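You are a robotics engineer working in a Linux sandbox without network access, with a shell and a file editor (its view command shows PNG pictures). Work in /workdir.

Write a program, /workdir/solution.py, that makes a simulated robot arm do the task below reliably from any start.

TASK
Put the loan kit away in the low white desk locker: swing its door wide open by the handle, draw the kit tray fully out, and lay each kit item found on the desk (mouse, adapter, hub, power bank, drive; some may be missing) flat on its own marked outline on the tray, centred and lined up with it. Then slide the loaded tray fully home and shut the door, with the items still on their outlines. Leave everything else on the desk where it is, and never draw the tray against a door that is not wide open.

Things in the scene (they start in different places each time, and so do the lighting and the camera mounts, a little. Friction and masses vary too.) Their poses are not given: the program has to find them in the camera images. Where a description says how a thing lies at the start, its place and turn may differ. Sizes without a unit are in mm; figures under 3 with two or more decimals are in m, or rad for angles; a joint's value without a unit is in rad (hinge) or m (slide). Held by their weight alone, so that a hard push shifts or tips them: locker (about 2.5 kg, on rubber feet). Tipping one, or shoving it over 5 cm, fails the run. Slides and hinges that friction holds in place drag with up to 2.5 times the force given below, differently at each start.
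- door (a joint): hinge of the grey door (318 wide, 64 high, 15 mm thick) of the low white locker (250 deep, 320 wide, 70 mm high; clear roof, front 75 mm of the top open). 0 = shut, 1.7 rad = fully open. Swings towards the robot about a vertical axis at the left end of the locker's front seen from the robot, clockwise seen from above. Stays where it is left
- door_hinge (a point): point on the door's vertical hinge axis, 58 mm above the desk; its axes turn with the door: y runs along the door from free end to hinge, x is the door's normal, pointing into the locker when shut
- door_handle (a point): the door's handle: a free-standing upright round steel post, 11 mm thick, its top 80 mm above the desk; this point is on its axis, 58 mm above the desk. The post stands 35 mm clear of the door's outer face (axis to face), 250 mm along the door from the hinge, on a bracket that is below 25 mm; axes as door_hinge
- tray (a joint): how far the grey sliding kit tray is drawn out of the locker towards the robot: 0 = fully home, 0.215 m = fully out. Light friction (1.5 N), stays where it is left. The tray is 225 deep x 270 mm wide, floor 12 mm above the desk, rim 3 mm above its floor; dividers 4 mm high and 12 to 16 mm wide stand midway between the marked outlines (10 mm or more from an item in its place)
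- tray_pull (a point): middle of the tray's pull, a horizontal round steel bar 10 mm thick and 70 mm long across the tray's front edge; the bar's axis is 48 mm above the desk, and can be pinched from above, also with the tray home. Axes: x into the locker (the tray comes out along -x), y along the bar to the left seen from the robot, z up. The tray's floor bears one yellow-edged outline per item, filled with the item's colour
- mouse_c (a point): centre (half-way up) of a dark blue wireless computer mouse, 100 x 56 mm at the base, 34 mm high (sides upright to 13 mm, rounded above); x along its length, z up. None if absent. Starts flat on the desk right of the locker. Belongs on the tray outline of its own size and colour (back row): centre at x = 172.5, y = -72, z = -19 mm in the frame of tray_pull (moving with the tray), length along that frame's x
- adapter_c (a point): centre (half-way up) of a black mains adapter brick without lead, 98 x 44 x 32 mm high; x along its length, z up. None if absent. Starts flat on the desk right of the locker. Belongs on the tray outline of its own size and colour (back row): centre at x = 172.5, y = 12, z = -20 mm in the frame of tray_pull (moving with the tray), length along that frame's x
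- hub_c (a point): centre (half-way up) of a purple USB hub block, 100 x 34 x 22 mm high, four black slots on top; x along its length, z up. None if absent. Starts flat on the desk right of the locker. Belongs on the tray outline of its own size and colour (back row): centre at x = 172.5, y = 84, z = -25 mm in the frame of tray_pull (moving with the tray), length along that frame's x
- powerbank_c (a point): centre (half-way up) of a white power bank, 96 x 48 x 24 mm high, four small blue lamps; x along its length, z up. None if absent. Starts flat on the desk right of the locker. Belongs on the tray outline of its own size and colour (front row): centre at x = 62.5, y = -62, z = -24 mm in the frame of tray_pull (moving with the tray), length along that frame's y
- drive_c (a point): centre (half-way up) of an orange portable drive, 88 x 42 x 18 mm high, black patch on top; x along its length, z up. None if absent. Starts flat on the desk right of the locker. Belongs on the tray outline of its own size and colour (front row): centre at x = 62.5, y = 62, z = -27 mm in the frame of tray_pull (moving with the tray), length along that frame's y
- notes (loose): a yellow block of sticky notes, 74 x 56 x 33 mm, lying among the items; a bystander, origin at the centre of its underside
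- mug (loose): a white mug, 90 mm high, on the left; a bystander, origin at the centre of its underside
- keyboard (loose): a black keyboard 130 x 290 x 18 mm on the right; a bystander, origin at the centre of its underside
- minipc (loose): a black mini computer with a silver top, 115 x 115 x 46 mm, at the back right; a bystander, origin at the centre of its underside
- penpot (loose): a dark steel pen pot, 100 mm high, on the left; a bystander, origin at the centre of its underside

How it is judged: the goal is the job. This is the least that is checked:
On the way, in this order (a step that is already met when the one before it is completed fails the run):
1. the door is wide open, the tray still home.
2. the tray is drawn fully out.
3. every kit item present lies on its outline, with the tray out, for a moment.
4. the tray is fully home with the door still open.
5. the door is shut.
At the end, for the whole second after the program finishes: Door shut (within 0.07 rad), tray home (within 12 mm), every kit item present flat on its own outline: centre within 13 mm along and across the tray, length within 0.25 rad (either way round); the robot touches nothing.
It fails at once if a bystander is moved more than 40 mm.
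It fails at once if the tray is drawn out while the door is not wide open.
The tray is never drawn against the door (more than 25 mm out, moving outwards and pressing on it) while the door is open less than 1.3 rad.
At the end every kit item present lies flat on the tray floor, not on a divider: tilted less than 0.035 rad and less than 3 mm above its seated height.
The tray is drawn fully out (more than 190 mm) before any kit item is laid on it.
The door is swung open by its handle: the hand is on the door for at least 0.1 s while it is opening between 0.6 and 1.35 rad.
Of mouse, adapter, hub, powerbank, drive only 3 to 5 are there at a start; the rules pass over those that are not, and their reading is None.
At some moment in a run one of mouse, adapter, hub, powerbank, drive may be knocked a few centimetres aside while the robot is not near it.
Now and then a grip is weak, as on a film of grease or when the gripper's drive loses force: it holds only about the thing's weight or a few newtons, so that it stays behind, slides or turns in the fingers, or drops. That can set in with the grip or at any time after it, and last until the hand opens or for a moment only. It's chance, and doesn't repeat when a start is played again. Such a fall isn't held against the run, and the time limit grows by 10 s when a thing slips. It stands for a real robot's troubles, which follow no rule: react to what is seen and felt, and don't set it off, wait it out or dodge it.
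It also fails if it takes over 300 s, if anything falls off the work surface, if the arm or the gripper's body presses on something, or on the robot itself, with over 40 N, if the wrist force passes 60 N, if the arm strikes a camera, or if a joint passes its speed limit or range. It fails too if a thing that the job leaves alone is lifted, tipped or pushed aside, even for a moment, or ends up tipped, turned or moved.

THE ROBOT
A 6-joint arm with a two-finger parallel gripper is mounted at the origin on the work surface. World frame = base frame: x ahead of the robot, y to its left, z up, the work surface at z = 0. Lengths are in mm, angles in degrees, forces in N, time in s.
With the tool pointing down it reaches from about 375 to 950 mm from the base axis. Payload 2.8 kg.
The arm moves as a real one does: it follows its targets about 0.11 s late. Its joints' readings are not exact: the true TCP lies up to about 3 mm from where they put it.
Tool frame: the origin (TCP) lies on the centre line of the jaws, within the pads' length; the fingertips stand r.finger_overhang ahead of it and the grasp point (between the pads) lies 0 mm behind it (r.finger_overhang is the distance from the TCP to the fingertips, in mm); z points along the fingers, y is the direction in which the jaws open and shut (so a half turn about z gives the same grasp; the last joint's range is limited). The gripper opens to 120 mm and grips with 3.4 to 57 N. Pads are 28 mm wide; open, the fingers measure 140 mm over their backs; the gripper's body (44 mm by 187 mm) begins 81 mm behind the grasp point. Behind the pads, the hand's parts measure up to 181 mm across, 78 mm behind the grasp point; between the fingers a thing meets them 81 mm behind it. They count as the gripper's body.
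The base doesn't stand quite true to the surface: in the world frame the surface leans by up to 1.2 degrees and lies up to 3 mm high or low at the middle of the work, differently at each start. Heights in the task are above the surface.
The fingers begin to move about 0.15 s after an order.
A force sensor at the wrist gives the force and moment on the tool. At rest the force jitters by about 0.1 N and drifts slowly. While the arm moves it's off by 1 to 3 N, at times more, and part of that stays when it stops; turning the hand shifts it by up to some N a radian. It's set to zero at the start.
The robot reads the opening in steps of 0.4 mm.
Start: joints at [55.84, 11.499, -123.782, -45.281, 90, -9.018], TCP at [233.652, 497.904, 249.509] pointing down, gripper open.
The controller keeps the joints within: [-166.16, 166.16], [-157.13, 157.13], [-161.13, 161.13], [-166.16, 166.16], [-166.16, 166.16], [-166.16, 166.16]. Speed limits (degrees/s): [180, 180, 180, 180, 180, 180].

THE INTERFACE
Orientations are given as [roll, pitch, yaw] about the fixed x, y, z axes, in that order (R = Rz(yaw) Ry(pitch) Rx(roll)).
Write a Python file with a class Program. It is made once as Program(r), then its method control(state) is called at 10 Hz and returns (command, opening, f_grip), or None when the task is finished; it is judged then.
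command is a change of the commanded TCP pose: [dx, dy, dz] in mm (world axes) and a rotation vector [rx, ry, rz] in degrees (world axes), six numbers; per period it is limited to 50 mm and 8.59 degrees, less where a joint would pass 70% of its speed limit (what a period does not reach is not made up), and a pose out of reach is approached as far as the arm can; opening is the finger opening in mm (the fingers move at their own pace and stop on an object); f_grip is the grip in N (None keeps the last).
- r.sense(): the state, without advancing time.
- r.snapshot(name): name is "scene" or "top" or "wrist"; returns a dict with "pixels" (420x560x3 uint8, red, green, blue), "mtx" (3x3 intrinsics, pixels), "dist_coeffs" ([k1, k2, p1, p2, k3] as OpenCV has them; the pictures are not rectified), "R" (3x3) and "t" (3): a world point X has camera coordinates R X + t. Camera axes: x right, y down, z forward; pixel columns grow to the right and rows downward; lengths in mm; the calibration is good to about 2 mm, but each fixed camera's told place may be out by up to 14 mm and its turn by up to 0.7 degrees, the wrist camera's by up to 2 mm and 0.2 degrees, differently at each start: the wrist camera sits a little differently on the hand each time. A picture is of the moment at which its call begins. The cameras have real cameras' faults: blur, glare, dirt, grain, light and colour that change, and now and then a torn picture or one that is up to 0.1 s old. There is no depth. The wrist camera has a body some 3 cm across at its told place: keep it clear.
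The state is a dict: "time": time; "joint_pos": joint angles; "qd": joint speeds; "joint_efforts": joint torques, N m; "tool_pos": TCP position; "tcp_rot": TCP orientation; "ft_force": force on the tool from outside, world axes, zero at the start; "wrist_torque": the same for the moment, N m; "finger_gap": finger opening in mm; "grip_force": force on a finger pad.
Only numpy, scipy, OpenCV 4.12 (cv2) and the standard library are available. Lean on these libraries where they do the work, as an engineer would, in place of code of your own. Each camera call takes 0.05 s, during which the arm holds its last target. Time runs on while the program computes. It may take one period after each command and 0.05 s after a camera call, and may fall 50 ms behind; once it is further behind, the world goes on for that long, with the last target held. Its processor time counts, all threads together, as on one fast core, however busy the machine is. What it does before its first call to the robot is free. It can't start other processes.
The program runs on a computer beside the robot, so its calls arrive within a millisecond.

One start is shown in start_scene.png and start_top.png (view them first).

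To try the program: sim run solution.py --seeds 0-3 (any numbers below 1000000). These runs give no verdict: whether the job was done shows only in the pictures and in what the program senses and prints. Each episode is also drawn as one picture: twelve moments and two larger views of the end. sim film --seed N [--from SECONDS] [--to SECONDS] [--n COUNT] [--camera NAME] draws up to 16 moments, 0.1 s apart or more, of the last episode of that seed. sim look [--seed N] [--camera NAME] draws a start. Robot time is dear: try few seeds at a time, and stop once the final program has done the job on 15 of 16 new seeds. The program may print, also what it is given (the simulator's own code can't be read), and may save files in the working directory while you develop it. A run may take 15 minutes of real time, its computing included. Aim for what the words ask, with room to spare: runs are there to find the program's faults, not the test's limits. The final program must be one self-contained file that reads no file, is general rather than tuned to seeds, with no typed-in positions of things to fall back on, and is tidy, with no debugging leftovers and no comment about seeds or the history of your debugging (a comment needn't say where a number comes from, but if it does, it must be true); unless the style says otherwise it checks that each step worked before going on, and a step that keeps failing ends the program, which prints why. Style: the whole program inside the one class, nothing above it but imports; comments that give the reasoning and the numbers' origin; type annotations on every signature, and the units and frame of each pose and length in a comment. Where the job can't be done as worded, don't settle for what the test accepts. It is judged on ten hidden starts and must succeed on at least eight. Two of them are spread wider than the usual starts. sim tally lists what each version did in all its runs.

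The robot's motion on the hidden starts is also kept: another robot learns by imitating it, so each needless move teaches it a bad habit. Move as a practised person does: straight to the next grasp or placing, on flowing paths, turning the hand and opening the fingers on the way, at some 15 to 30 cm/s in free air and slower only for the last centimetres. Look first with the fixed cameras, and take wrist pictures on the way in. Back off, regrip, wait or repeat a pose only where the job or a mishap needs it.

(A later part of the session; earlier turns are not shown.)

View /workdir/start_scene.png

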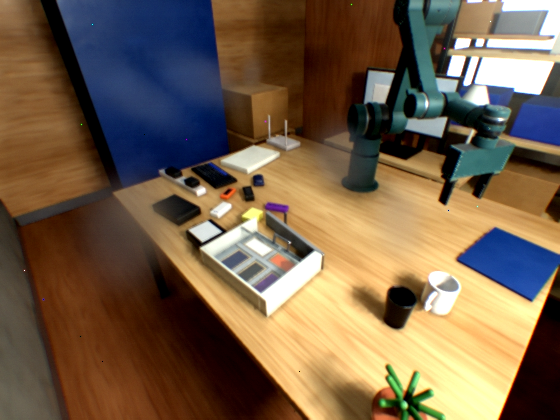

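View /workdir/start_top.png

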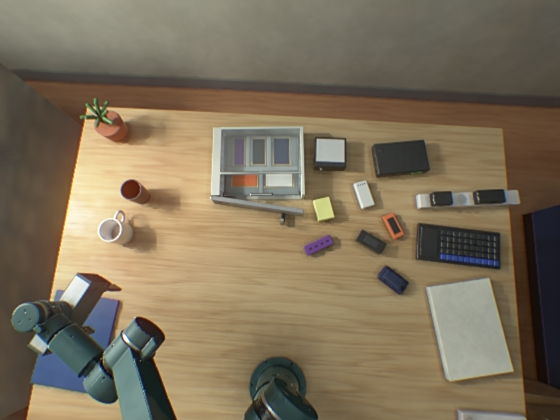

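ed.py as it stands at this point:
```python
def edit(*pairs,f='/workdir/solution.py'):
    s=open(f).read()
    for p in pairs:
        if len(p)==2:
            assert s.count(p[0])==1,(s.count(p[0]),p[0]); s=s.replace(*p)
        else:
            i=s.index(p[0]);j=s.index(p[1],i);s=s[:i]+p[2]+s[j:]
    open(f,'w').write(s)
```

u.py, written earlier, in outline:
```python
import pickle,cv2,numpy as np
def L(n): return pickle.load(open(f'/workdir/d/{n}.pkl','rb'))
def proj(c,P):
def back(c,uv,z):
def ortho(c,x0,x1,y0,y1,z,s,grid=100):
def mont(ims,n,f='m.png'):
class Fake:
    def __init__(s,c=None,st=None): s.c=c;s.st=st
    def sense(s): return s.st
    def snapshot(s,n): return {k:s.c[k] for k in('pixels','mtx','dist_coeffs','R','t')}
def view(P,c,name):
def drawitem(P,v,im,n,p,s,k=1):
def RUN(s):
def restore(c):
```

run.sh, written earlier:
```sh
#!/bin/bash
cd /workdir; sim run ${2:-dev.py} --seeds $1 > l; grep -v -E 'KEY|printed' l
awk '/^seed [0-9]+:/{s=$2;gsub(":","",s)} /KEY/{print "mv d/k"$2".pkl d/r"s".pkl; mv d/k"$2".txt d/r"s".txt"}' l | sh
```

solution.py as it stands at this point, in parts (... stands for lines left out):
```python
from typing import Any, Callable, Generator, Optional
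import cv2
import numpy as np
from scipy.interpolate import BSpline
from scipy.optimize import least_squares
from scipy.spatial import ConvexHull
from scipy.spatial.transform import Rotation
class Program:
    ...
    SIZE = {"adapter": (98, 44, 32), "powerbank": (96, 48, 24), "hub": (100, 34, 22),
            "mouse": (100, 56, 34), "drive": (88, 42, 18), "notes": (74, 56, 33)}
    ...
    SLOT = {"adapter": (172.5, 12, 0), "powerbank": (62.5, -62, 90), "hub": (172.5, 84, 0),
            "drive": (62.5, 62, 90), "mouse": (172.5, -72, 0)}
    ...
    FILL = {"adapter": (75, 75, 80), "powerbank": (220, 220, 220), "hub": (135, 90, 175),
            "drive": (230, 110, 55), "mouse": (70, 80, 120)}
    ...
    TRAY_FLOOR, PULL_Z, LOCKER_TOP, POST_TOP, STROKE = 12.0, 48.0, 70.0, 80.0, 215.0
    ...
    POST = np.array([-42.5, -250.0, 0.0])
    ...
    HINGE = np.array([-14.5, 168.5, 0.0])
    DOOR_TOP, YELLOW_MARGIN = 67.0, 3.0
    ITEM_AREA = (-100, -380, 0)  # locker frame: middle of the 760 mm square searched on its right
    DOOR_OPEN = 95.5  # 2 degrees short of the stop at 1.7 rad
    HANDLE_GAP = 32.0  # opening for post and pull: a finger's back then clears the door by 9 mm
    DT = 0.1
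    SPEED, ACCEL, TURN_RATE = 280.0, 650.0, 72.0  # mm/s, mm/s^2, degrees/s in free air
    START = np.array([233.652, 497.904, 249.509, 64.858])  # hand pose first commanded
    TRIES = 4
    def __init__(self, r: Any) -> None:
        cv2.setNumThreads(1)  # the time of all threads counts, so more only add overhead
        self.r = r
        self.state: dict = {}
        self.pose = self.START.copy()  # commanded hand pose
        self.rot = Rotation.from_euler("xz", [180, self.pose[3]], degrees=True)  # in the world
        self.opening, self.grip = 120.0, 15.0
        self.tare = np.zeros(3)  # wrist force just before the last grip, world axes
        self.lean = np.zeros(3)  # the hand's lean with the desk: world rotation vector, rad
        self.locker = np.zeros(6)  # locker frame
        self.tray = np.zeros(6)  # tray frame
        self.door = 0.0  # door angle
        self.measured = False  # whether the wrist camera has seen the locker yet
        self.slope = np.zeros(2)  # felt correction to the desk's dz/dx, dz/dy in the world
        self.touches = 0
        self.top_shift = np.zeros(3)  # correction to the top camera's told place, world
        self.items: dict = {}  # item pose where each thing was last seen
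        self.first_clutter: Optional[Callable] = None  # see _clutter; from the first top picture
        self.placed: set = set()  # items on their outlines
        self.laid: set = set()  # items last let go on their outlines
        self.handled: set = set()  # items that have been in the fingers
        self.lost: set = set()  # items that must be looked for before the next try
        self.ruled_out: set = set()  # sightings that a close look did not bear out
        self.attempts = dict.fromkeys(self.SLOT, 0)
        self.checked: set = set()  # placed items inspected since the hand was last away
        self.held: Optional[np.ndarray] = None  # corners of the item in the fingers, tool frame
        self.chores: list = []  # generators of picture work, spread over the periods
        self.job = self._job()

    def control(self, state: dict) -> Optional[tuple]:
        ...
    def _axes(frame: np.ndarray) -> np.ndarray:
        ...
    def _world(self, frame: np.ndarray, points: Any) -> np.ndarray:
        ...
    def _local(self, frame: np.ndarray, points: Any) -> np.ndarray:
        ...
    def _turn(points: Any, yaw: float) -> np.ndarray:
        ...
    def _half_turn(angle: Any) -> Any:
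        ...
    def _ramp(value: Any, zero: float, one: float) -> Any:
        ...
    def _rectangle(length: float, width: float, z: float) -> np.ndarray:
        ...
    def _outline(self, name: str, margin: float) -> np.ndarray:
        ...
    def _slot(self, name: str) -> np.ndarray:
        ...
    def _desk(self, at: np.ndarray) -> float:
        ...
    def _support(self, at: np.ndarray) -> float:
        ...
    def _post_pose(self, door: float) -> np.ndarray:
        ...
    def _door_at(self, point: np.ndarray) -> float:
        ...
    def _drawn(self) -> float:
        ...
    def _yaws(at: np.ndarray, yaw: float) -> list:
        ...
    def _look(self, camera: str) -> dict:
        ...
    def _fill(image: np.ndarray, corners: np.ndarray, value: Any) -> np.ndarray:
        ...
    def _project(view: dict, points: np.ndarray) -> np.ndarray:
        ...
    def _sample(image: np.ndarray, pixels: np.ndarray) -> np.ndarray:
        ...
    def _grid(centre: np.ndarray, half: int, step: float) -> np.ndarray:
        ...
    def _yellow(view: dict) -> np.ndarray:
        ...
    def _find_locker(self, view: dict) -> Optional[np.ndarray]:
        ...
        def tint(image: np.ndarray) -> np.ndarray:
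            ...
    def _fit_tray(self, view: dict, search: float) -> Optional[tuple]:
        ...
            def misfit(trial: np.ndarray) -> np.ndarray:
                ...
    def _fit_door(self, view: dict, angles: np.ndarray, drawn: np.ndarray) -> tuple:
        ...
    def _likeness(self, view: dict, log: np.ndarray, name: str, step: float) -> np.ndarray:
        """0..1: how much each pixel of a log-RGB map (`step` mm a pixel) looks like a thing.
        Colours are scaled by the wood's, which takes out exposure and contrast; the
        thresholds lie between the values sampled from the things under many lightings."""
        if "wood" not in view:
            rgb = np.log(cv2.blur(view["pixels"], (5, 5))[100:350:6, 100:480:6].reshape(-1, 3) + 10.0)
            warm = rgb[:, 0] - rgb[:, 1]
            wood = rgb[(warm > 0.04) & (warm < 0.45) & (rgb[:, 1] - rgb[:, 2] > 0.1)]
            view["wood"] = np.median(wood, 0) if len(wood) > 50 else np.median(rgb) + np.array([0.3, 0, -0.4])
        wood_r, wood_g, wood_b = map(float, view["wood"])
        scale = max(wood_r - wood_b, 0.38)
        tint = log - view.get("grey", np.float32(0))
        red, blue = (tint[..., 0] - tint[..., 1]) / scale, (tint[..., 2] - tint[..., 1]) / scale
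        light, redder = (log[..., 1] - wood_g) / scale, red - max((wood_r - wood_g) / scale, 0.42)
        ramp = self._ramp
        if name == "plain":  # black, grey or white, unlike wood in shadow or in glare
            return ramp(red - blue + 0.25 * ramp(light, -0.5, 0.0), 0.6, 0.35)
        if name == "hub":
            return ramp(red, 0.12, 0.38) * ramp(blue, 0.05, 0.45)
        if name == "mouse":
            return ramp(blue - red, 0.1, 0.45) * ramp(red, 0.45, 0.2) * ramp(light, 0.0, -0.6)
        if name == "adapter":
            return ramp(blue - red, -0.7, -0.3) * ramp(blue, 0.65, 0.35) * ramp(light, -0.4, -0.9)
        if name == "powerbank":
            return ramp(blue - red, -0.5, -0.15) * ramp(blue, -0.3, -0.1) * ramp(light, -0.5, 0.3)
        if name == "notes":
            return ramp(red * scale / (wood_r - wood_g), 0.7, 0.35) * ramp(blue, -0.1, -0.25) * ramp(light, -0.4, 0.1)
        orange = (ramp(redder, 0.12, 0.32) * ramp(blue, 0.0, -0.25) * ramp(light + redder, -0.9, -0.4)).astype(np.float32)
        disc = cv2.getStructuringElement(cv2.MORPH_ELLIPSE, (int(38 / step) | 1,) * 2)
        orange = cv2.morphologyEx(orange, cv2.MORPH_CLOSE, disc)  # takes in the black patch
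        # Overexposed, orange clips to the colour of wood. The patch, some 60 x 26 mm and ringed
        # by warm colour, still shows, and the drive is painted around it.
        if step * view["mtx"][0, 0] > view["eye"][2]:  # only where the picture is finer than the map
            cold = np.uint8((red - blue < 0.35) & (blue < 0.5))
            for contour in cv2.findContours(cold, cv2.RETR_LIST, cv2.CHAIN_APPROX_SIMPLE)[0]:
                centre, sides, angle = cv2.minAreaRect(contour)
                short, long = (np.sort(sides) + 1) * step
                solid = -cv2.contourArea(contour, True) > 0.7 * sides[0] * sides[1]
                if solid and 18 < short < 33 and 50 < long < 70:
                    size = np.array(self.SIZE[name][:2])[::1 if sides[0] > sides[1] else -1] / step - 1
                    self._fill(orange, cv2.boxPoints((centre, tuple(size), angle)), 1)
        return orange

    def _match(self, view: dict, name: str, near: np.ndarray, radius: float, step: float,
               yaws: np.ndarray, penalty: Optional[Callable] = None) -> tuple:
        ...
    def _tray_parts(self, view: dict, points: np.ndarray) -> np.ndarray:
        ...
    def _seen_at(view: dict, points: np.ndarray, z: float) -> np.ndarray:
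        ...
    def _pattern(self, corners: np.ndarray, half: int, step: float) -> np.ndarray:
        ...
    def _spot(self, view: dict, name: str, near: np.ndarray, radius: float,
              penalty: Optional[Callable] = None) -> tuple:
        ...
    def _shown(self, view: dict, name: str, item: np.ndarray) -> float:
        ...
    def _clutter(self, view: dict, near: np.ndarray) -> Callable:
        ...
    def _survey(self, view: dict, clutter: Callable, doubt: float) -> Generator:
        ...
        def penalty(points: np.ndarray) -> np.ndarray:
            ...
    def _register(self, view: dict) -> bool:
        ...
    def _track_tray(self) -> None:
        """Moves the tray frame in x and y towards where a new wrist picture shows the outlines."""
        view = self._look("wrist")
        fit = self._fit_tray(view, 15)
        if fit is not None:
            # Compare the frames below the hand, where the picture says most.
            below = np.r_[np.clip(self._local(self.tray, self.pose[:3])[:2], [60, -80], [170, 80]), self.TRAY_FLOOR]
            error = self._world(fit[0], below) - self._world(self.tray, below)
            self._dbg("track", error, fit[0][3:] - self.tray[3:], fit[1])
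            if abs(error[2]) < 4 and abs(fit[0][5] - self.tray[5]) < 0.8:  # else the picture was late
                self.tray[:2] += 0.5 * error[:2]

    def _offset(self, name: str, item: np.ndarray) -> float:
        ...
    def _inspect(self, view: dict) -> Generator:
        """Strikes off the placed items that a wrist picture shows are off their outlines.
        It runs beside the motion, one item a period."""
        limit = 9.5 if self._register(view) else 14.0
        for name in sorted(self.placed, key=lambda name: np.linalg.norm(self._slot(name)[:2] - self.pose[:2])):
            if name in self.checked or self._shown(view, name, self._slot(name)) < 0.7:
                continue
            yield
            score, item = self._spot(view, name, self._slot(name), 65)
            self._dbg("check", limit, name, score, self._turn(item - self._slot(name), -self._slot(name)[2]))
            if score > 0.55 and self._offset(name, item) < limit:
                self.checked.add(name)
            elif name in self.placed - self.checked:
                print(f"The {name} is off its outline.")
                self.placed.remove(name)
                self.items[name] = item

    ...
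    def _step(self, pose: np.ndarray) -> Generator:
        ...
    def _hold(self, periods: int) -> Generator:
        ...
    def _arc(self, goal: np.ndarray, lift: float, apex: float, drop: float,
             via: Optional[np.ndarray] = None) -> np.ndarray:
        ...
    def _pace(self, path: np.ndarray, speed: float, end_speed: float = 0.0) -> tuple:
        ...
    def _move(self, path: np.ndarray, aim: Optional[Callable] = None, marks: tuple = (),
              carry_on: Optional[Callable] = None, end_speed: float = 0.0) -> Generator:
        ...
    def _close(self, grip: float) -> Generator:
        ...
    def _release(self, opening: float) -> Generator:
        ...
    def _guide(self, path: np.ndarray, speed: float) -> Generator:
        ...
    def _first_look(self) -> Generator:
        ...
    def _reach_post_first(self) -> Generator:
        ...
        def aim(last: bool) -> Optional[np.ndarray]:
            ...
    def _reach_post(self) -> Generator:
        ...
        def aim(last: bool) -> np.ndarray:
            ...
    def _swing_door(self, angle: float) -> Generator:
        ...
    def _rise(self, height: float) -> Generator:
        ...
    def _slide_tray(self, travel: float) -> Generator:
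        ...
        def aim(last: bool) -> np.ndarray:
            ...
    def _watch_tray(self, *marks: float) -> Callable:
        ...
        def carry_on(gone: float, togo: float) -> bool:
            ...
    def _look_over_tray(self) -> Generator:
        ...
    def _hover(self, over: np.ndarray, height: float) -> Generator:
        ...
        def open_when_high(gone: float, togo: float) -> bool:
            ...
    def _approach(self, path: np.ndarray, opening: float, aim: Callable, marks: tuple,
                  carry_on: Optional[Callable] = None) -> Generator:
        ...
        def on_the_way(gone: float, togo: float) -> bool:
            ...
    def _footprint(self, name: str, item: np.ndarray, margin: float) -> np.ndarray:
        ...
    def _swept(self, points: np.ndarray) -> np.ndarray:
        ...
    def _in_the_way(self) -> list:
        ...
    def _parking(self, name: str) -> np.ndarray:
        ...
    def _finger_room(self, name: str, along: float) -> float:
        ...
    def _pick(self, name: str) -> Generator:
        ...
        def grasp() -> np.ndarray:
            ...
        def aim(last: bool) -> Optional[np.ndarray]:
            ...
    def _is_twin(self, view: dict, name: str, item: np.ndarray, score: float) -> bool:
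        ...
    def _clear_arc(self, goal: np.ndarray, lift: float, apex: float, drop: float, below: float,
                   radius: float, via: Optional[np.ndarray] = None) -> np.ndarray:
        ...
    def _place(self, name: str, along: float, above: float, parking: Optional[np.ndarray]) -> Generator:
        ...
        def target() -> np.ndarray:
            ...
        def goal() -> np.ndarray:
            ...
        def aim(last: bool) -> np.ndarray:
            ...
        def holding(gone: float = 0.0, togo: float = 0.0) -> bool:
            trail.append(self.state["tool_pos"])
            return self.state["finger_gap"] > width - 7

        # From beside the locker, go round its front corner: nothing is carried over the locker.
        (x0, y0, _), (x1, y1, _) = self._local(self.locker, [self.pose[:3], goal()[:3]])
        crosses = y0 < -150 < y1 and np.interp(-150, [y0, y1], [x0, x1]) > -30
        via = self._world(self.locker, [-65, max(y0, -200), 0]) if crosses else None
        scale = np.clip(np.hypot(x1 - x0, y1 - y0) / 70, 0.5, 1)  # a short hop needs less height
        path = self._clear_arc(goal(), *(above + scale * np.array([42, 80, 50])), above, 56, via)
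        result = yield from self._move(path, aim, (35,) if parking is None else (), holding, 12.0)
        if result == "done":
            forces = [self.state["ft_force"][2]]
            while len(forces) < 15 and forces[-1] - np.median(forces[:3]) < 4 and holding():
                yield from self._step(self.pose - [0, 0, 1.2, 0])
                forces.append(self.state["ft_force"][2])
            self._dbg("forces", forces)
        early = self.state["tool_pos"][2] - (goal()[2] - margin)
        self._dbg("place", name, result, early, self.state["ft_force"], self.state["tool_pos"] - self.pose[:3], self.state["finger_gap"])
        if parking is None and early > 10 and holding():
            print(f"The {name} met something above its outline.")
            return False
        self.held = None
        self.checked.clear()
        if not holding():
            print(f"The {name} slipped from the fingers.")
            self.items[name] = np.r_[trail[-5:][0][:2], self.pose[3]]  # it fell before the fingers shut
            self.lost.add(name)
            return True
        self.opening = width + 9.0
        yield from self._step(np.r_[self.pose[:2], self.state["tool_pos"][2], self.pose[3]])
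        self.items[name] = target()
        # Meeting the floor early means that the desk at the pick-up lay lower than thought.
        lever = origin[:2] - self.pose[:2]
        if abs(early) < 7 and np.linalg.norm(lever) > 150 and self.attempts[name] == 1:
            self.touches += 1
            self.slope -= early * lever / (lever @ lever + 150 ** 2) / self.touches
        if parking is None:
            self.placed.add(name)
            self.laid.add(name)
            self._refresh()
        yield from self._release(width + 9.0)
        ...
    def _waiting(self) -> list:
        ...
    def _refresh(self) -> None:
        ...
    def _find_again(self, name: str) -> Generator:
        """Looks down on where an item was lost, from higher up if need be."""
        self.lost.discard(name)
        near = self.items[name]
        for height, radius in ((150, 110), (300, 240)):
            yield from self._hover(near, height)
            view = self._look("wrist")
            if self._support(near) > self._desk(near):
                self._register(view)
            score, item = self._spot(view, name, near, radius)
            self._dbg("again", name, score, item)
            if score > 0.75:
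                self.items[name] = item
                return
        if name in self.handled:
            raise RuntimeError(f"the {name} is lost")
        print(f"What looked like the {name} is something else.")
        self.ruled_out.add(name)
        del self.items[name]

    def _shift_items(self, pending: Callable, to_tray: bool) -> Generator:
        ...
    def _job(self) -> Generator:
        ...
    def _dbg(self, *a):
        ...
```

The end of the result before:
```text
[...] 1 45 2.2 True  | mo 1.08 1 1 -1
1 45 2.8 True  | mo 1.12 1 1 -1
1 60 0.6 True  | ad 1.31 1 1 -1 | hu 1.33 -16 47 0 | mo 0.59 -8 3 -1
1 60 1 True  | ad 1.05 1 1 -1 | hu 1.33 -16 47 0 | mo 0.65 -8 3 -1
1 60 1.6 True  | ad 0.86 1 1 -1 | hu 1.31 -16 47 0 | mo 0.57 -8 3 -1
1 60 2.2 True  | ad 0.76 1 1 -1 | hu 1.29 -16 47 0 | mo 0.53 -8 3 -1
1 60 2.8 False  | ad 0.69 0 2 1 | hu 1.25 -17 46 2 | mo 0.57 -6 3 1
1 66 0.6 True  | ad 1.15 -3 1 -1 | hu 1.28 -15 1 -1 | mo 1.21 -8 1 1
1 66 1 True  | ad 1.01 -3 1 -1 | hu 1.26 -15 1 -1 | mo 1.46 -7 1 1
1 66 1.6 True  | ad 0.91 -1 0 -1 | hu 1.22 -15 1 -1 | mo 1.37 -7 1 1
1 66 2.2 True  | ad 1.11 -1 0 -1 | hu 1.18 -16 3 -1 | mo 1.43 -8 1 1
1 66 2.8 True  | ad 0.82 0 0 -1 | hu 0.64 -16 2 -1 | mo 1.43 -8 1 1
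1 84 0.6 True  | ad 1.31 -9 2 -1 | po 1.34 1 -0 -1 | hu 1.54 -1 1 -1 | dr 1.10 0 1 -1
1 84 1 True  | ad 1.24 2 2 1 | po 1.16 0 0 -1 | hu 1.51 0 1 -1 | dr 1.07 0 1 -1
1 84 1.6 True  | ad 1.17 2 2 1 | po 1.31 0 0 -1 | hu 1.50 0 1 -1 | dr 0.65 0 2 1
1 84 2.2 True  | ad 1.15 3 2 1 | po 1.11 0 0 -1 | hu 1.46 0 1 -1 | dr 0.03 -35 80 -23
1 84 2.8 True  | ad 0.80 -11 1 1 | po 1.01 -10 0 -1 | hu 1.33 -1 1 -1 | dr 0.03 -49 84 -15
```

```bash
cd /workdir; python3 - <<'E'
from ed import edit
edit(('red - blue < 0.35','red - blue < 0.28'),
('abs(error[2]) < 4 and abs(fit[0][5] - self.tray[5]) < 0.8','abs(error[2]) < 7 and abs(fit[0][5] - self.tray[5]) < 1.5'),
('''            elif name in self.placed - self.checked:
                print(f"The {name} is off its outline.")
                self.placed.remove(name)
                self.items[name] = item
''','''                self.doubted.discard(name)
            elif name in self.placed - self.checked:
                # Unless the case is plain, it takes a second picture to cost a regrip.
                if name in self.doubted or (score > 0.8 and self._offset(name, item) > limit + 5):
                    print(f"The {name} is off its outline.")
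                    self.placed.remove(name)
                    self.items[name] = item if score > 0.55 else self._slot(name)
                self.doubted.add(name)
'''),
('''        self.held: Opt''','''        self.doubted: set = set()  # placed items that looked wrong in their last picture
        self.held: Opt'''),
('''            self.laid.add(name)
''','''            self.laid.add(name)
            self.doubted.discard(name)
'''),
('''        if name in self.handled:
            raise''','''        if name in self.laid:
            print(f"The {name} cannot be made out, but it was felt to seat and is nowhere else.")
            self.placed.add(name)
            self.checked.add(name)
            return
        if name in self.handled:
            raise'''))
E
cat > t5.py <<'E'
from u import *
import cProfile,time
V=RUN(0)['V'];P,v=restore(V[27])
def f():
  for i in range(10):
    v=view(P,V[27],'wrist');P._register(v);P._spot(v,'drive',P._slot('drive'),90)
cProfile.run('f()',sort='cumtime')
E
python3 t5.py | head -28;  ./run.sh 3; cat d/r3.txt; ./run.sh 20; cat d/r20.txt
```

```text
         213170 function calls (212954 primitive calls) in 1.068 seconds

   Ordered by: cumulative time

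   ncalls  tottime  percall  cumtime  percall filename:lineno(function)
        1    0.000    0.000    1.068    1.068 {built-in method builtins.exec}
        1    0.000    0.000    1.068    1.068 <string>:1(<module>)
        1    0.003    0.003    1.068    1.068 t5.py:4(f)
       10    0.000    0.000    0.787    0.079 solution.py:458(_spot)
       20    0.015    0.001    0.787    0.039 solution.py:369(_match)
      240    0.547    0.002    0.547    0.002 {matchTemplate}
       10    0.001    0.000    0.270    0.027 solution.py:514(_register)
       10    0.019    0.002    0.264    0.026 solution.py:257(_fit_tray)
       20    0.000    0.000    0.129    0.006 _util.py:684(inner)
       20    0.001    0.000    0.129    0.006 least_squares.py:266(least_squares)
      240    0.009    0.000    0.110    0.000 solution.py:443(_pattern)
       20    0.000    0.000    0.109    0.005 trf.py:113(trf)
       20    0.003    0.000    0.108    0.005 trf.py:415(trf_no_bounds)
      160    0.003    0.000    0.073    0.000 _numdiff.py:278(approx_derivative)
      160    0.000    0.000    0.066    0.000 _differentiable_functions.py:739(jac)
      160    0.000    0.000    0.065    0.000 _differentiable_functions.py:702(_update_jac)
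      140    0.001    0.000    0.065    0.000 _differentiable_functions.py:438(__call__)
     1140    0.001    0.000    0.063    0.000 _differentiable_functions.py:413(__call__)
      160    0.003    0.000    0.062    0.000 _numdiff.py:663(_dense_difference)
     1140    0.001    0.000    0.061    0.000 least_squares.py:262(__call__)
     1140    0.017    0.000    0.060    0.000 solution.py:289(misfit)
      960    0.002    0.000    0.057    0.000 _numdiff.py:871(__call__)
       30    0.005    0.000    0.044    0.001 solution.py:226(_yellow)
seed 3: ran (62.86 s, 1.01 s of it while the program computed)
  peaks (forces smoothed over 0.04 s; joint_speed as a share of its limit): {'wrist_N': 15.92, 'joint_speed': 0.55}
    The drive is off its outline.
    Put away: drive, hub, mouse, powerbank.
seed 3 drawn, picture: /workdir/pics/film_33_3.png
1 run
2.1 #1 first ([522.9 126.    0.    1.1  -1.5   8.6] 118) ((0.50 0.00))
2.3 #2 first ([522.2 124.7   0.3   0.6  -1.3   8.6] 139) ((1.25 2.00))
2.5 #3 first ([521.8 124.3   0.3   0.5  -1.2   8.7] 137) ((1.25 2.00))
2.7 #4 first ([522.1 123.2  -2.7  -0.   -1.6   8.7] 132) ((1.50 3.00))
2.9 #5 first ([521.1 123.7   0.4   0.7  -1.1   8.6] 120) ((1.25 2.00))
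4.0 #5 post [-0.6 -0.2  0.4] [-0.  -0.1  0.4]
6.8 #5 guide [ 0.2  0.  -0.9  0. ] 0.38 3.91 10.64
6.8 #5 door now 95.27 [ 7.3 -1.8  1.2]
7.0 #5 items notes[ 544.7 -102.4   12. ] powerbank[ 651.2 -163.9  144. ] hub[ 432.7 -168.9   56. ] drive[ 471.2 -405.4   96. ] mouse[ 523.2 -271.4   86. ] [ 0.2 12.6  0. ]
8.8 #6 track [ 1.9 -1.2  2.5] [0.  0.3 0.3] 101
9.9 #6 bar [ 0.2 -0.6 -0.5] [0.1 0.1 0.3]
11.9 #6 guide [ 0.   1.9 -1.1  0. ] 2.35 5.58 9.54
11.9 #6 drawn 208.94 [1.2 5.9 2.7]
12.1 #7 refresh powerbank 1.31 [ 651.2 -163.9  144. ] [ 651.2 -163.9  144. ]
13.9 #8 aim powerbank 1.10 [ 652.7 -163.9  144. ] 0.73 False
14.1 #9 aim powerbank 1.57 [ 651.2 -163.9  144. ] 1.00 False
14.2 #10 aim powerbank 1.63 [ 652.7 -165.4  144. ] 1.00 False
14.5 #11 aim powerbank 1.62 [ 651.2 -165.4  144. ] 1.00 False
15.2 #11 pick powerbank done -0.00 10 [-0.8 -0.4 -0.2]
15.5 #11 closed 47.71 24.96 [ 0.4 -0.3 -0.7] [ 0.1 -0.1  0.3]
17.3 #12 track [-0.6  0.6  1.6] [-0.1 -0.  -0. ] 45
18.6 #12 forces (-1.92 -2.30 -1.51 -1.88 -1.52 1.52 4.64)
18.6 #12 place powerbank done -1.57 [-1.2 -0.6  4.6] [ 0.8 -0.1  2.1] 47.71
18.7 #13 refresh hub 1.28 [ 432.7 -168.9   54. ] [ 432.7 -168.9   56. ]
19.7 #14 check 9.50 powerbank 1.44 [ 1.1 -2.7 -2.7]
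20.0 #15 aim hub 1.12 [ 436.7 -172.9   56. ] 0.73 False
20.2 #16 aim hub 1.60 [ 435.2 -172.9   56. ] 1.00 False
20.4 #17 aim hub 1.61 [ 433.7 -172.9   56. ] 1.00 False
20.6 #18 aim hub 1.62 [ 433.7 -171.4   56. ] 1.00 False
21.4 #18 pick hub done -0.00 10 [-0.9  0.1 -0.8]
21.7 #18 closed 33.76 24.98 [-0.8 -0.4  0.4] [-0.1  0.1  0.2]
24.2 #19 track [1.  0.5 1.3] [-0.1  1.2  0.5] 107
25.2 #19 forces (-1.49 -1.41 -0.82 2.12 8.78)
25.2 #19 place hub done -0.72 [-2.5 -0.8  8.8] [1.1 0.2 2.6] 33.76
25.3 #20 refresh drive 1.06 [ 471.2 -407.9   96. ] [ 471.2 -405.4   96. ]
26.3 #21 check 9.50 hub 1.58 [ 0.4  2.5 -0.7]
28.0 #22 aim drive 0.77 [ 472.7 -405.4   96. ] 0.53 False
28.1 #23 aim drive 1.16 [ 472.7 -406.9   98. ] 0.78 False
28.4 #24 aim drive 1.48 [ 471.2 -406.9   98. ] 1.00 False
28.5 #25 aim drive 1.53 [ 471.2 -408.4   98. ] 1.00 False
29.3 #25 pick drive done 0.00 10 [-0.1  0.1  0. ]
29.6 #25 closed 41.84 24.97 [0.2 0.  0. ] [ 0.2 -0.1  0.3]
32.2 #26 track [-0.5  2.5  2.6] [ 0.   0.1 -0.2] 62
33.2 #26 forces (-0.43 -1.32 -0.75 -0.66 3.60)
33.2 #26 place drive done -1.20 [-1.4 -0.2  3.6] [0.9 0.2 2.1] 41.84
33.3 #27 refresh mouse 0.77 [ 524.7 -262.4   86. ] [ 523.2 -271.4   86. ]
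34.3 #28 check 9.50 drive 1.27 [-1.5  0.2 -0.7]
34.4 #28 check 9.50 hub 1.45 [-1.5  0.2 -0.7]
35.5 #29 aim mouse 0.50 [ 532.7 -232.4   88. ] 0.57 False
35.6 #30 aim mouse 0.90 [ 530.2 -268.4   88. ] 0.56 False
35.9 #31 aim mouse 1.31 [ 527.2 -267.4   86. ] 1.00 False
36.0 #32 aim mouse 1.37 [ 528.7 -267.4   88. ] 1.00 False
36.8 #32 pick mouse done 0.00 10 [-0.3 -0.3 -0.5]
37.1 #32 closed 55.78 25.00 [-0.2 -0.   0.1] [0.2 0.3 0.2]
39.0 #33 track [-0.  -0.6 -1.3] [-0.   0.   0.6] 30
39.9 #33 forces (-1.64 -1.55 -1.07 2.84)
39.9 #33 place mouse done 0.05 [-1.  -0.5  2.8] [ 0.9 -0.1  2.1] 55.78
41.0 #35 check 9.50 mouse 1.24 [ 0.2  1.  -0.7]
41.4 #36 check 9.50 hub 1.28 [ 1.7  1.3 -0.7]
42.0 #38 check 9.50 powerbank 1.20 [-0.4 -2.5 -0.7]
42.3 #39 track [0.8 1.6 1.8] [ 0.7 -0.1 -0.3] 54
45.0 #40 check 9.50 drive 1.58 [19.3  3.6  1.3]
45.5 #41 aim drive 1.56 [363.2 183.3 100. ] 1.00 True
45.7 #42 aim drive 1.59 [363.2 183.3 100. ] 1.00 True
46.0 #43 aim drive 1.50 [363.2 183.3 100. ] 1.00 True
46.2 #44 aim drive 1.54 [363.2 183.3 100. ] 1.00 True
47.0 #44 pick drive done -0.00 10 [-0.5 -0.3 -0.4]
47.3 #44 closed 41.84 25.00 [-0.1 -0.7 -0.1] [0.1 0.4 0.1]
47.6 #45 track [ 1.7 -0.9  1.3] [-0.   0.   0.3] 53
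49.2 #45 forces (-0.80 -1.37 -0.65 2.08 2.39 2.52 2.55 2.19 2.31 2.38 3.90)
49.2 #45 place drive done -9.30 [-1.8 -0.7  3.9] [ 0.  -0.   1.2] 41.84
50.3 #47 check 9.50 drive 1.51 [-1.6 -0.8 -0.7]
50.7 #48 check 9.50 hub 1.45 [0.  0.  1.3]
51.0 #49 check 9.50 powerbank 1.27 [-1.9 -2.2  1.3]
51.3 #50 check 9.50 mouse 0.89 [-0.5  0.1 -0.7]
51.4 #50 check 9.50 mouse 1.12 [ 2.7  1.1 -0.7]
51.4 #51 track [2.8 2.2 1.9] [ 0.2 -0.  -0.5] 43
52.4 #51 bar [ 0.2  0.  -0.9] [ 0.6 -0.3  0.6]
54.4 #51 guide [ 0.  -0.2  2.9  0. ] 1.73 4.21 9.54
54.4 #51 drawn 0.78 [-1.1 -7.9 -0.3]
56.1 #52 door (95.27 94.52)
56.4 #53 door (95.27 94.52 94.77)
57.5 #53 post [ 0.  -0.3  0.5] [0.4 0.6 0.7]
60.4 #53 guide [-0.8 -0.2  2.4  0. ] 0.17 3.24 10.64
60.4 #53 door now 0.40 [-1.3 -4.3  6.6]
seed 20: ran (58.13 s, 0.83 s of it while the program computed)
  peaks (forces smoothed over 0.04 s; joint_speed as a share of its limit): {'wrist_N': 18.3, 'joint_speed': 0.56}
    Put away: adapter, drive, powerbank.
seed 20 drawn, picture: /workdir/pics/film_34_20.png
1 run
2.4 #1 first ([627.6  72.2   0.8  -0.5  -1.5   8.1] 97) ((5.00 0.00))
2.7 #2 first ([626.   71.8   3.2  -0.6  -0.9   8.2] 124) ((5.00 0.00))
2.8 #3 first ([625.6  71.4   3.3  -0.8  -0.9   8.2] 129) ((4.75 0.00))
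3.5 #4 aim adapter 0.59 [477.2 -67.6 120. ] 0.53 False
3.7 #5 aim adapter 1.18 [475.7 -67.6 120. ] 0.86 False
3.9 #6 aim adapter 1.47 [475.7 -67.6 120. ] 1.00 False
4.2 #7 aim adapter 1.61 [475.7 -67.6 122. ] 1.00 False
4.9 #7 pick adapter done 0.00 10 [-1.  -0.1 -0.2]
5.2 #7 closed 44.04 24.78 [-0.6 -0.7  0.5] [ 0.3 -0.1  0.4]
9.2 #7 forces (-2.13 -1.33 -1.81 -1.62 6.93)
9.2 #7 place adapter done 0.95 [-0.6  0.6  6.9] [ 0.7 -0.6  2.3] 44.04
11.7 #8 door (5.00 5.25)
12.1 #9 door (5.00 5.25 5.25)
13.2 #9 post [-0.9  0.3  0.3] [0.3 0.1 0.4]
16.0 #9 guide [ 1.   0.  -0.4  0. ] -0.14 1.65 10.64
16.0 #9 door now 95.53 [ 6.4 -1.3  3. ]
16.2 #9 items notes[ 561.7 -176.1  160. ] powerbank[ 361.7 -223.1   96. ] adapter[ 455.7 -187.6  120. ] drive[ 555.2 -284.6    6. ] [-0.5 19.4  0. ]
18.0 #10 track [ 1.3 -2.6  0.9] [0.  0.1 0.6] 80
19.1 #10 bar [-3.3 -1.9  5.3] [-0.3 -0.1  0.1]
21.1 #10 guide [ 0.   0.1 -0.8  0. ] 3.18 6.60 9.54
21.1 #10 drawn 213.70 [2.9 3.8 0.8]
21.3 #11 refresh adapter 1.23 [ 453.2 -183.6  120. ] [ 455.7 -187.6  120. ]
22.5 #12 aim adapter 0.72 [ 461.2 -191.6  120. ] 0.48 False
22.7 #13 aim adapter 1.60 [ 459.7 -190.1  120. ] 1.00 False
22.9 #14 aim adapter 1.62 [ 459.7 -190.1  122. ] 1.00 False
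23.1 #15 aim adapter 1.59 [ 458.2 -188.6  120. ] 1.00 False
23.9 #15 pick adapter done -0.00 10 [ 1.6 -1.8 -0. ]
24.2 #15 closed 44.04 24.87 [ 1.2 -1.   0.4] [-0.3 -0.1  0.1]
25.8 #16 track [ 0.4 -1.   1.7] [-1.1  0.2  0.8] 82
26.9 #16 forces (-1.85 -2.46 -1.82 -1.55 -1.53 2.38)
26.9 #16 place adapter done -0.73 [-0.1 -0.1  2.4] [ 0.5 -0.   1.8] 44.04
27.0 #17 refresh powerbank 1.29 [ 360.2 -223.1   96. ] [ 361.7 -223.1   96. ]
28.0 #18 check 9.50 adapter 1.30 [-0.4  4.1  1.8]
28.8 #19 aim powerbank 0.43 [ 336.2 -209.1    6. ] 0.35 False
29.1 #20 aim powerbank 1.17 [ 364.2 -231.1   98. ] 0.81 False
29.2 #21 aim powerbank 1.64 [ 364.2 -231.1   98. ] 1.00 False
29.5 #22 aim powerbank 1.69 [ 364.2 -231.1   98. ] 1.00 False
30.2 #22 pick powerbank done 0.00 10 [-1.   0.6  0.2]
30.5 #22 closed 47.71 24.98 [-0.6  0.5  1.2] [0.2 0.1 0.4]
32.0 #23 track [-1.7 -0.2  1.5] [-0.6  0.1  0.3] 87
33.2 #23 forces (-1.46 -2.07 -1.75 -2.26 -1.57 3.01)
33.2 #23 place powerbank done -0.60 [-1.7 -0.1  3. ] [ 0.6 -0.1  1.9] 47.71
33.3 #24 refresh drive 0.15 [ 555.2 -288.6   10. ] [ 555.2 -284.6    6. ]
34.2 #25 check 9.50 powerbank 0.87 [ 1.3 -1.7 -0.2]
34.3 #25 check 9.50 adapter 1.05 [-1.2  2.2 -0.2]
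34.9 #26 aim drive 1.04 [ 557.7 -287.1    8. ] 0.76 False
35.2 #27 aim drive 0.98 [ 557.7 -287.1   10. ] 0.75 False
35.3 #28 aim drive 1.14 [ 556.2 -287.1   10. ] 0.85 False
35.6 #29 aim drive 1.48 [ 555.2 -287.1   10. ] 1.00 False
36.3 #29 pick drive done 0.00 10 [1.3 0.3 0.4]
36.6 #29 closed 41.84 24.99 [ 0.8 -0.1  0.5] [ 0.1 -0.1  0.3]
38.6 #30 track [-0.1  0.2  3.3] [-0.6  0.   0.5] 79
40.5 #30 forces (-0.71 -1.54 -0.62 1.51 1.96 2.03 2.11 2.11 2.18 2.23 2.85 3.03 3.83)
40.5 #30 place drive done -11.58 [-0.4 -0.5  3.8] [ 0.2 -0.   1.3] 41.84
41.6 #32 check 9.50 drive 1.20 [-1.5  0.2 -0.2]
41.9 #33 check 9.50 adapter 1.33 [-1.1 -7.4 -0.2]
42.6 #36 track [1.4 0.3 1. ] [-0.9  0.   0.7] 118
45.3 #37 check 9.50 powerbank 0.69 [ 2.3 -1.8 -2.2]
46.3 #38 track [0.6 0.1 1.2] [-1.   0.1  0.7] 120
47.4 #38 bar [ 0.9 -0.1 -1. ] [0.4 0.3 0.3]
49.4 #38 guide [0.  0.7 0.6 0. ] 2.40 5.43 9.54
49.4 #38 drawn -0.04 [-6.2 -5.8 -1. ]
51.3 #39 door (95.53 95.53)
51.5 #40 door (95.53 95.53 95.78)
52.7 #40 post [ 1.1  0.2 -0.3] [0.5 0.3 0.5]
55.6 #40 guide [-1.9 -1.6  0.9  0. ] 2.24 5.61 10.64
55.6 #40 door now 0.67 [-1.1 -5.3 -9.4]
Traceback (most recent call last):
  File "/workdir/t5.py", line 7, in <module>
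    cProfile.run('f()',sort='cumtime')
    ~~~~~~~~~~~~^^^^^^^^^^^^^^^^^^^^^^
BrokenPipeError: [Errno 32] Broken pipe
```

```bash
cd /workdir; python3 -c "
from u import *
for s,a,b in((20,39,41.2),(3,47.9,49.8)):
  for st,p,o in RUN(s)['L']:
    if a<st['time']<b: print(round(st['time'],2),st['tool_pos'],st['ft_force'],st['wrist_torque'],round(st['grip_force'],1),st['finger_gap'])
show(20,[24,30,32,33,35,37])"; sim film --seed 20 --from 39.2 --to 41 --n 6 --camera wrist
```

View /workdir/m.png

```text
39.07 [466.12 107.6   46.34] [-1.5  -1.28 -1.84] [-0.02  0.03 -0.01] 25.0 41.838
39.17 [466.74 107.96  39.79] [-1.17 -0.97 -0.67] [ 0.    0.02 -0.01] 25.0 41.838
39.27 [466.69 108.58  34.46] [-1.09 -0.95 -0.71] [-0.01  0.02 -0.01] 25.0 41.838
39.37 [466.55 109.04  30.94] [-0.69 -0.85 -1.54] [ 0.01  0.04 -0.02] 25.0 41.838
39.47 [466.7  109.36  29.48] [-0.43 -0.27 -0.62] [-0.    0.03 -0.  ] 25.0 41.838
39.57 [467.19 109.58  28.71] [-1.24 -0.27  1.51] [0.02 0.14 0.  ] 25.0 41.838
39.67 [467.16 109.59  27.44] [-1.65 -0.51  1.96] [-0.01  0.08 -0.  ] 25.0 41.838
39.77 [467.09 109.58  26.08] [-1.    0.03  2.03] [-0.01 -0.   -0.01] 25.0 41.838
39.87 [467.02 109.55  24.76] [-0.49  0.17  2.11] [ 0.02 -0.04 -0.01] 25.0 41.838
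39.97 [466.96 109.53  23.47] [-0.37 -0.02  2.11] [ 0.01 -0.06 -0.01] 25.0 41.838
40.07 [466.92 109.51  22.22] [-0.36 -0.29  2.18] [ 0.   -0.09 -0.  ] 25.0 41.838
40.17 [466.85 109.51  20.97] [ 0.31 -0.68  2.23] [ 0.   -0.09 -0.01] 25.0 41.838
40.27 [466.79 109.52  19.73] [-0.45 -0.48  2.85] [ 0.01 -0.01 -0.  ] 25.0 41.838
40.37 [466.78 109.5   18.62] [-0.67 -0.18  3.03] [-0.01  0.02  0.  ] 25.0 41.838
40.47 [466.78 109.49  17.37] [-0.44 -0.52  3.83] [-0.   -0.02 -0.02] 25.0 41.838
40.57 [467.06 109.56  17.14] [-3.02 -0.41 10.75] [-0.06  0.75  0.  ] 25.0 41.838
40.72 [466.37 109.49  16.52] [-1.21 -0.1   1.51] [-0.01  0.05  0.01] 0.0 49.545
40.82 [467.31 109.64  17.14] [ 0.58 -0.    3.68] [ 0.02 -0.37 -0.  ] 2.1 50.645999999999994
40.98 [467.   109.34  19.66] [-2.3  -0.01 -2.5 ] [-0.04  0.11 -0.01] 0.0 51.013
41.13 [468.59 109.38  31.65] [-1.48 -1.69 -0.23] [-0.04  0.03 -0.01] 0.0 51.013
47.95 [370.78 167.33  48.19] [ 1.39 -0.31 -0.34] [-0.03 -0.07 -0.  ] 25.0 41.838
48.05 [368.18 164.17  40.33] [-1.03 -0.65 -2.15] [-0.03  0.04 -0.01] 25.0 41.838
48.15 [367.88 163.68  33.93] [-0.92 -0.53 -0.98] [-0.02  0.02 -0.  ] 25.0 41.838
48.25 [368.95 163.87  29.48] [-0.64 -0.79 -0.8 ] [-0.02  0.01 -0.  ] 25.0 41.838
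48.35 [369.51 163.98  26.54] [-0.03 -0.23 -1.37] [-0.02  0.03 -0.  ] 25.0 41.838
48.45 [370.06 164.12  25.35] [-0.37 -0.01 -0.65] [-0.02  0.06  0.  ] 25.0 41.838
48.55 [370.68 164.33  24.74] [-1.1   0.13  2.08] [ 0.03  0.13 -0.  ] 25.0 41.838
48.65 [370.83 164.35  23.57] [-1.46 -0.66  2.39] [ 0.02  0.13 -0.  ] 25.0 41.838
48.75 [370.75 164.34  22.17] [-1.26 -0.57  2.52] [0.02 0.11 0.  ] 25.0 41.838
48.85 [370.69 164.34  20.86] [-0.78 -0.17  2.55] [0.03 0.12 0.  ] 25.0 41.838
48.95 [370.65 164.34  19.59] [-1.   -0.97  2.19] [-0.06  0.11  0.  ] 25.0 41.838
49.05 [370.63 164.33  18.34] [-1.   -0.36  2.31] [0.01 0.18 0.02] 25.0 41.838
49.15 [370.62 164.32  17.1 ] [-1.06 -0.73  2.38] [0.05 0.18 0.02] 25.0 41.838
49.25 [370.61 164.33  15.91] [-1.79 -0.72  3.9 ] [0.03 0.27 0.02] 25.0 41.838
49.35 [370.6  164.32  14.98] [-0.81 -0.19  1.64] [0.09 0.08 0.01] 25.0 41.838
49.5 [370.01 164.06  14.98] [-4.61 -1.29  4.2 ] [-0.19  0.74  0.01] 2.0 49.545
49.6 [371.37 164.42  15.76] [-0.3  -0.25  3.71] [ 0.04 -0.06  0.03] 2.6 50.645999999999994
49.76 [372.66 164.52  19.17] [-0.03 -1.13 -1.65] [-0.03  0.14  0.01] 0.4 51.013
picture: /workdir/pics/part_0_20.png
```

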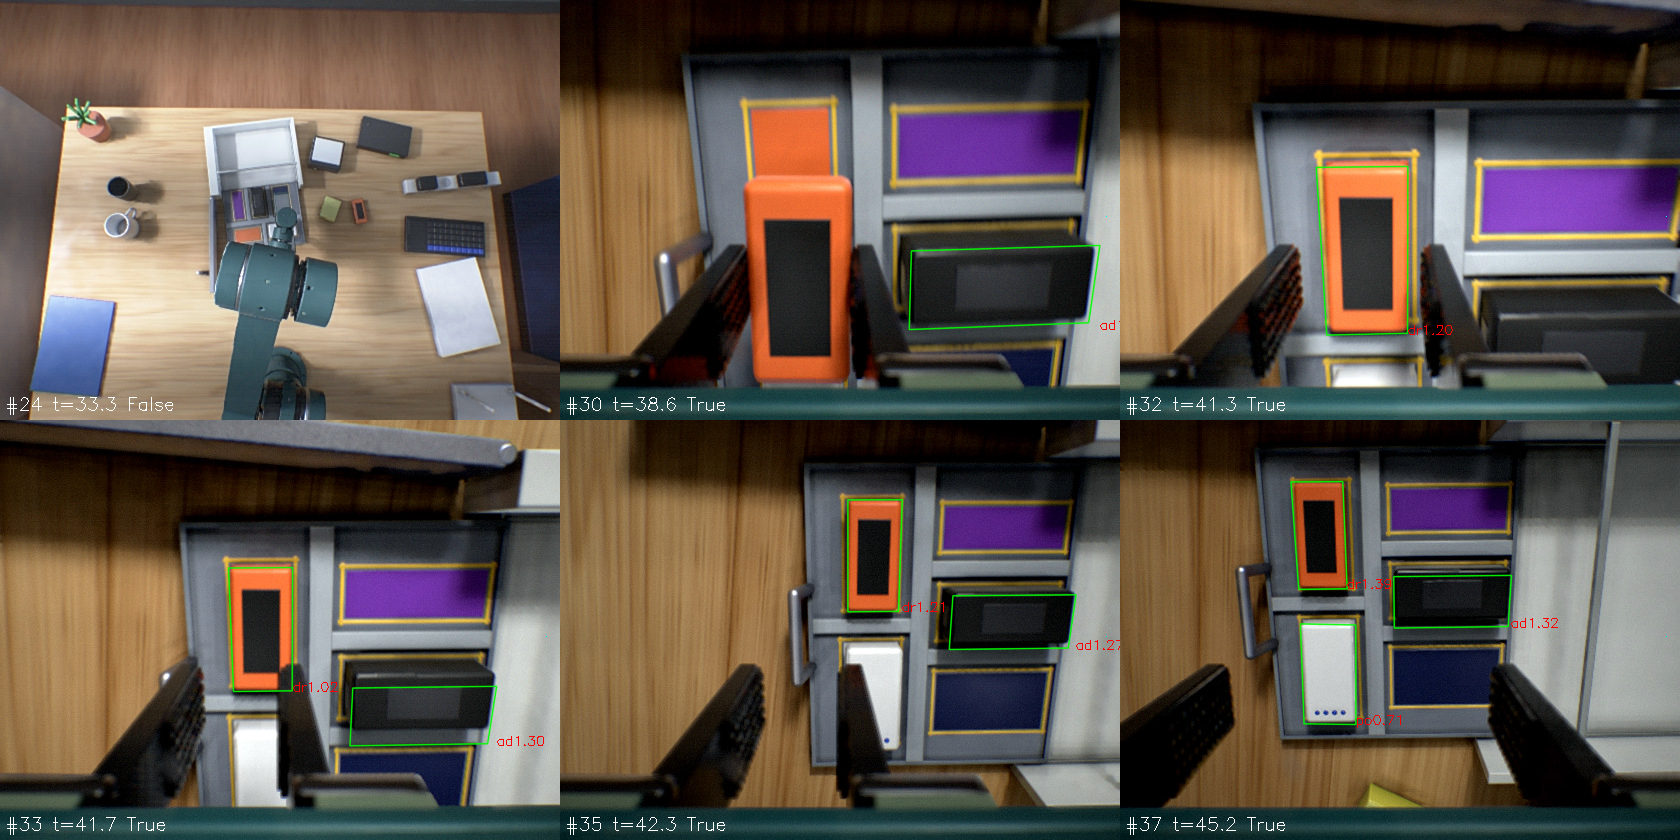

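View /workdir/pics/part_0_20.png

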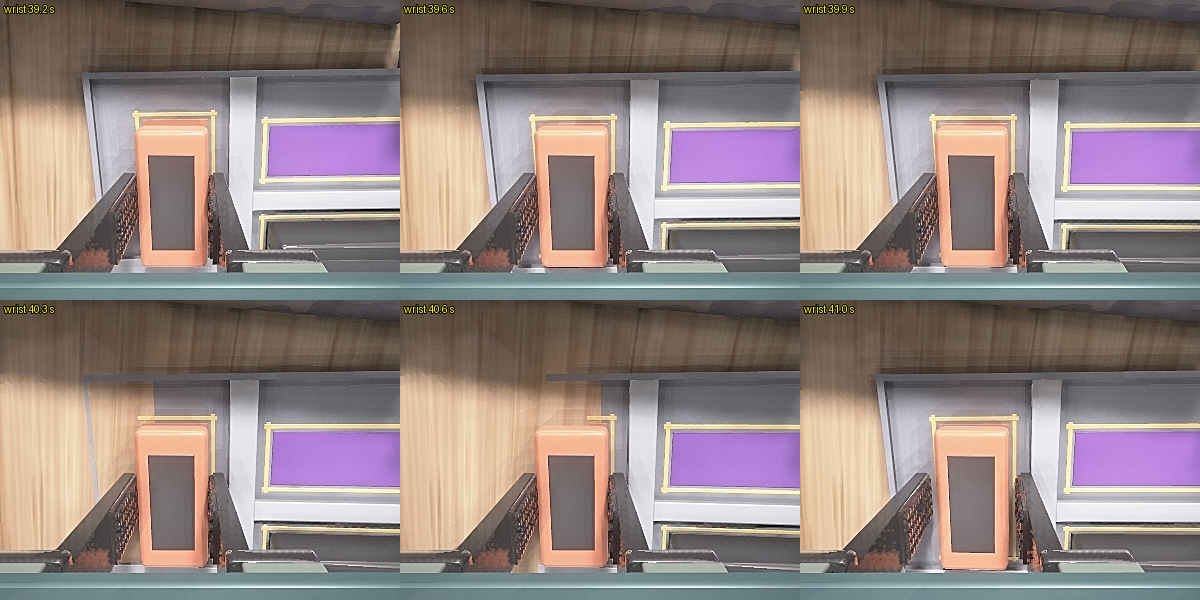

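```bash
cd /workdir; python3 -c "
from u import *
import re
for s in (0,3,20):
  Lg=RUN(s)['L'];T=np.array([l[0]['time'] for l in Lg]);F=np.array([l[0]['ft_force'][2] for l in Lg])
  for ln in open(f'd/r{s}.txt'):
    w=ln.split()
    if w[2] in('forces','pick'):
      k=np.argmin(abs(T-float(w[0])))-(len(w)-4 if w[2]=='forces' else 0);print(s,w[2],(F[k-10:k+3]-np.median(F[k-20:k-4])).round(1))
P,v=restore(RUN(20)['V'][24]);p=P.items['drive']-[0,19,0];c=P._clutter(v,P._world(P.locker,P.ITEM_AREA));print(P._spot(v,'drive',p,90),c(np.array([[p]])),np.exp(v['wood']))
g=P._grid(np.array([550,-300,25.]),120,4);o=P._sample(v['pixels'],P._project(v,g));pl=P._likeness(v,np.log(cv2.GaussianBlur(o.astype('f4'),(0,0),1)+10),'plain',4)
mont([cv2.resize(x,None,fx=2,fy=2) for x in (o[...,::-1],cv2.cvtColor(np.uint8(pl*255),8),cv2.cvtColor(np.uint8(c(g)*255),8))],3)
"
```

View /workdir/m.png

```text
0 pick [ 1.3  1.8  1.9 -1.  -0.2  0.2  0.3 -1.5  0.2  0.4 -0.4 -0.4 -0.3]
0 forces [-2.8 -0.7 -1.3 -0.4  1.7  0.4 -0.4 -0.4  0.3 -0.6 -0.4 -0.5 -0.2]
0 pick [ 0.8 -0.1  1.3  1.1 -1.4 -2.4  0.2  0.4  2.9  3.   0.1 -1.5 -1.4]
0 pick [-0.5  2.1  1.3 -1.2 -0.3 -1.5  0.7 -0.  -0.2 -0.2 -1.3 -0.3 -0.4]
0 forces [ 0.3  0.6  0.2  1.6 -1.8  0.8 -0.5 -1.7 -2.1 -0.6 -0.5 -0.6  1.9]
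0 pick [ 2.5  1.8  0.4 -0.7 -2.4 -0.  -1.2  0.6  4.1  0.8 -0.4  0.5 -0.6]
0 pick [ 0.3 -0.9 -0.1 -1.2  2.2  0.5  1.   1.1  3.1  3.8  0.6 -1.1 -0.9]
0 pick [ 0.4  0.3 -0.8 -0.8  0.6  0.7  0.2  2.5  1.7  4.3  0.2 -0.3 -0.8]
3 pick [ 1.2  0.3  0.8  0.1 -0.7 -0.1 -0.7 -1.  -1.1  0.1 -0.5 -0.8 -0.6]
3 forces [-0.6  0.5  1.8 -0.2 -1.7  0.2  0.1 -1.  -0.2 -0.8 -0.6 -1.  -0.2]
3 pick [-0.1  1.6  4.   0.8  0.1 -0.4 -0.  -1.1 -0.1 -0.5 -0.7 -0.1  0.1]
3 forces [ 0.3 -0.2  1.1 -0.1  0.3  0.1  0.2  1.   0.8  0.5 -0.2 -0.2  0.4]
3 pick [ 0.1 -0.4  3.   0.8 -0.6  0.3 -0.8 -0.8 -0.3 -0.3  0.4  0.4  0.6]
3 forces [-1.3 -3.4 -0.1 -0.   0.9  1.5  0.3 -1.2 -0.7  0.5  0.4 -0.4  0.1]
3 pick [-0.1  2.2 -0.9  1.2 -0.2  0.4 -0.2  0.2 -0.3  0.1 -0.3 -0.2  0.2]
3 forces [ 0.4 -0.8  1.   0.2  0.6  0.  -1.6 -2.3 -1.  -1.2 -1.5 -1.4 -0.9]
3 pick [ 4.6  3.6  0.7  2.8  2.7 -1.2 -1.7 -0.9 -0.2 -0.7 -0.7 -0.9 -0.4]
3 forces [ 0.3  0.3  0.7 -2.9 -2.3 -0.3  2.4  0.1 -1.8 -0.6 -0.4 -1.  -0.2]
20 pick [ 0.4  3.3  0.8 -3.4 -0.9 -1.6  0.4 -1.2 -0.3 -0.5 -1.  -0.8 -0.7]
20 forces [-0.6  0.4  0.8  1.9  0.8  0.1 -0.4 -1.4 -1.2 -1.  -0.7  0.1 -0.4]
20 pick [-1.6  2.5  0.2 -2.1  0.3 -2.7 -1.  -1.3 -0.3 -1.2 -1.  -0.9 -1.1]
20 forces [ 0.1  2.7 -0.  -1.   0.5  3.   0.4 -0.3  0.1  1.2  0.4 -0.2  0.4]
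20 pick [-0.5  0.5  1.2 -0.1 -1.  -2.6 -1.3 -0.5 -0.5 -1.3 -0.9 -1.4 -0.6]
20 forces [-0.2  0.2 -1.2  0.3  0.6  1.7 -0.7 -1.6 -0.3 -0.2 -0.1 -0.7 -0.4]
20 pick [ 0.3  1.5 -0.  -0.8 -0.8  1.7 -0.7 -0.6 -1.1 -0.1 -0.  -0.8 -0.4]
20 forces [ 0.1  0.  -0.   0.1 -0.6  1.2 -0.6 -0.4 -1.5 -0.3 -0.4 -1.2 -0.3]
(0.14884226024150848, array([ 556.73, -287.6 ,   10.  ])) [[0.]] [189. 166. 140.]
```

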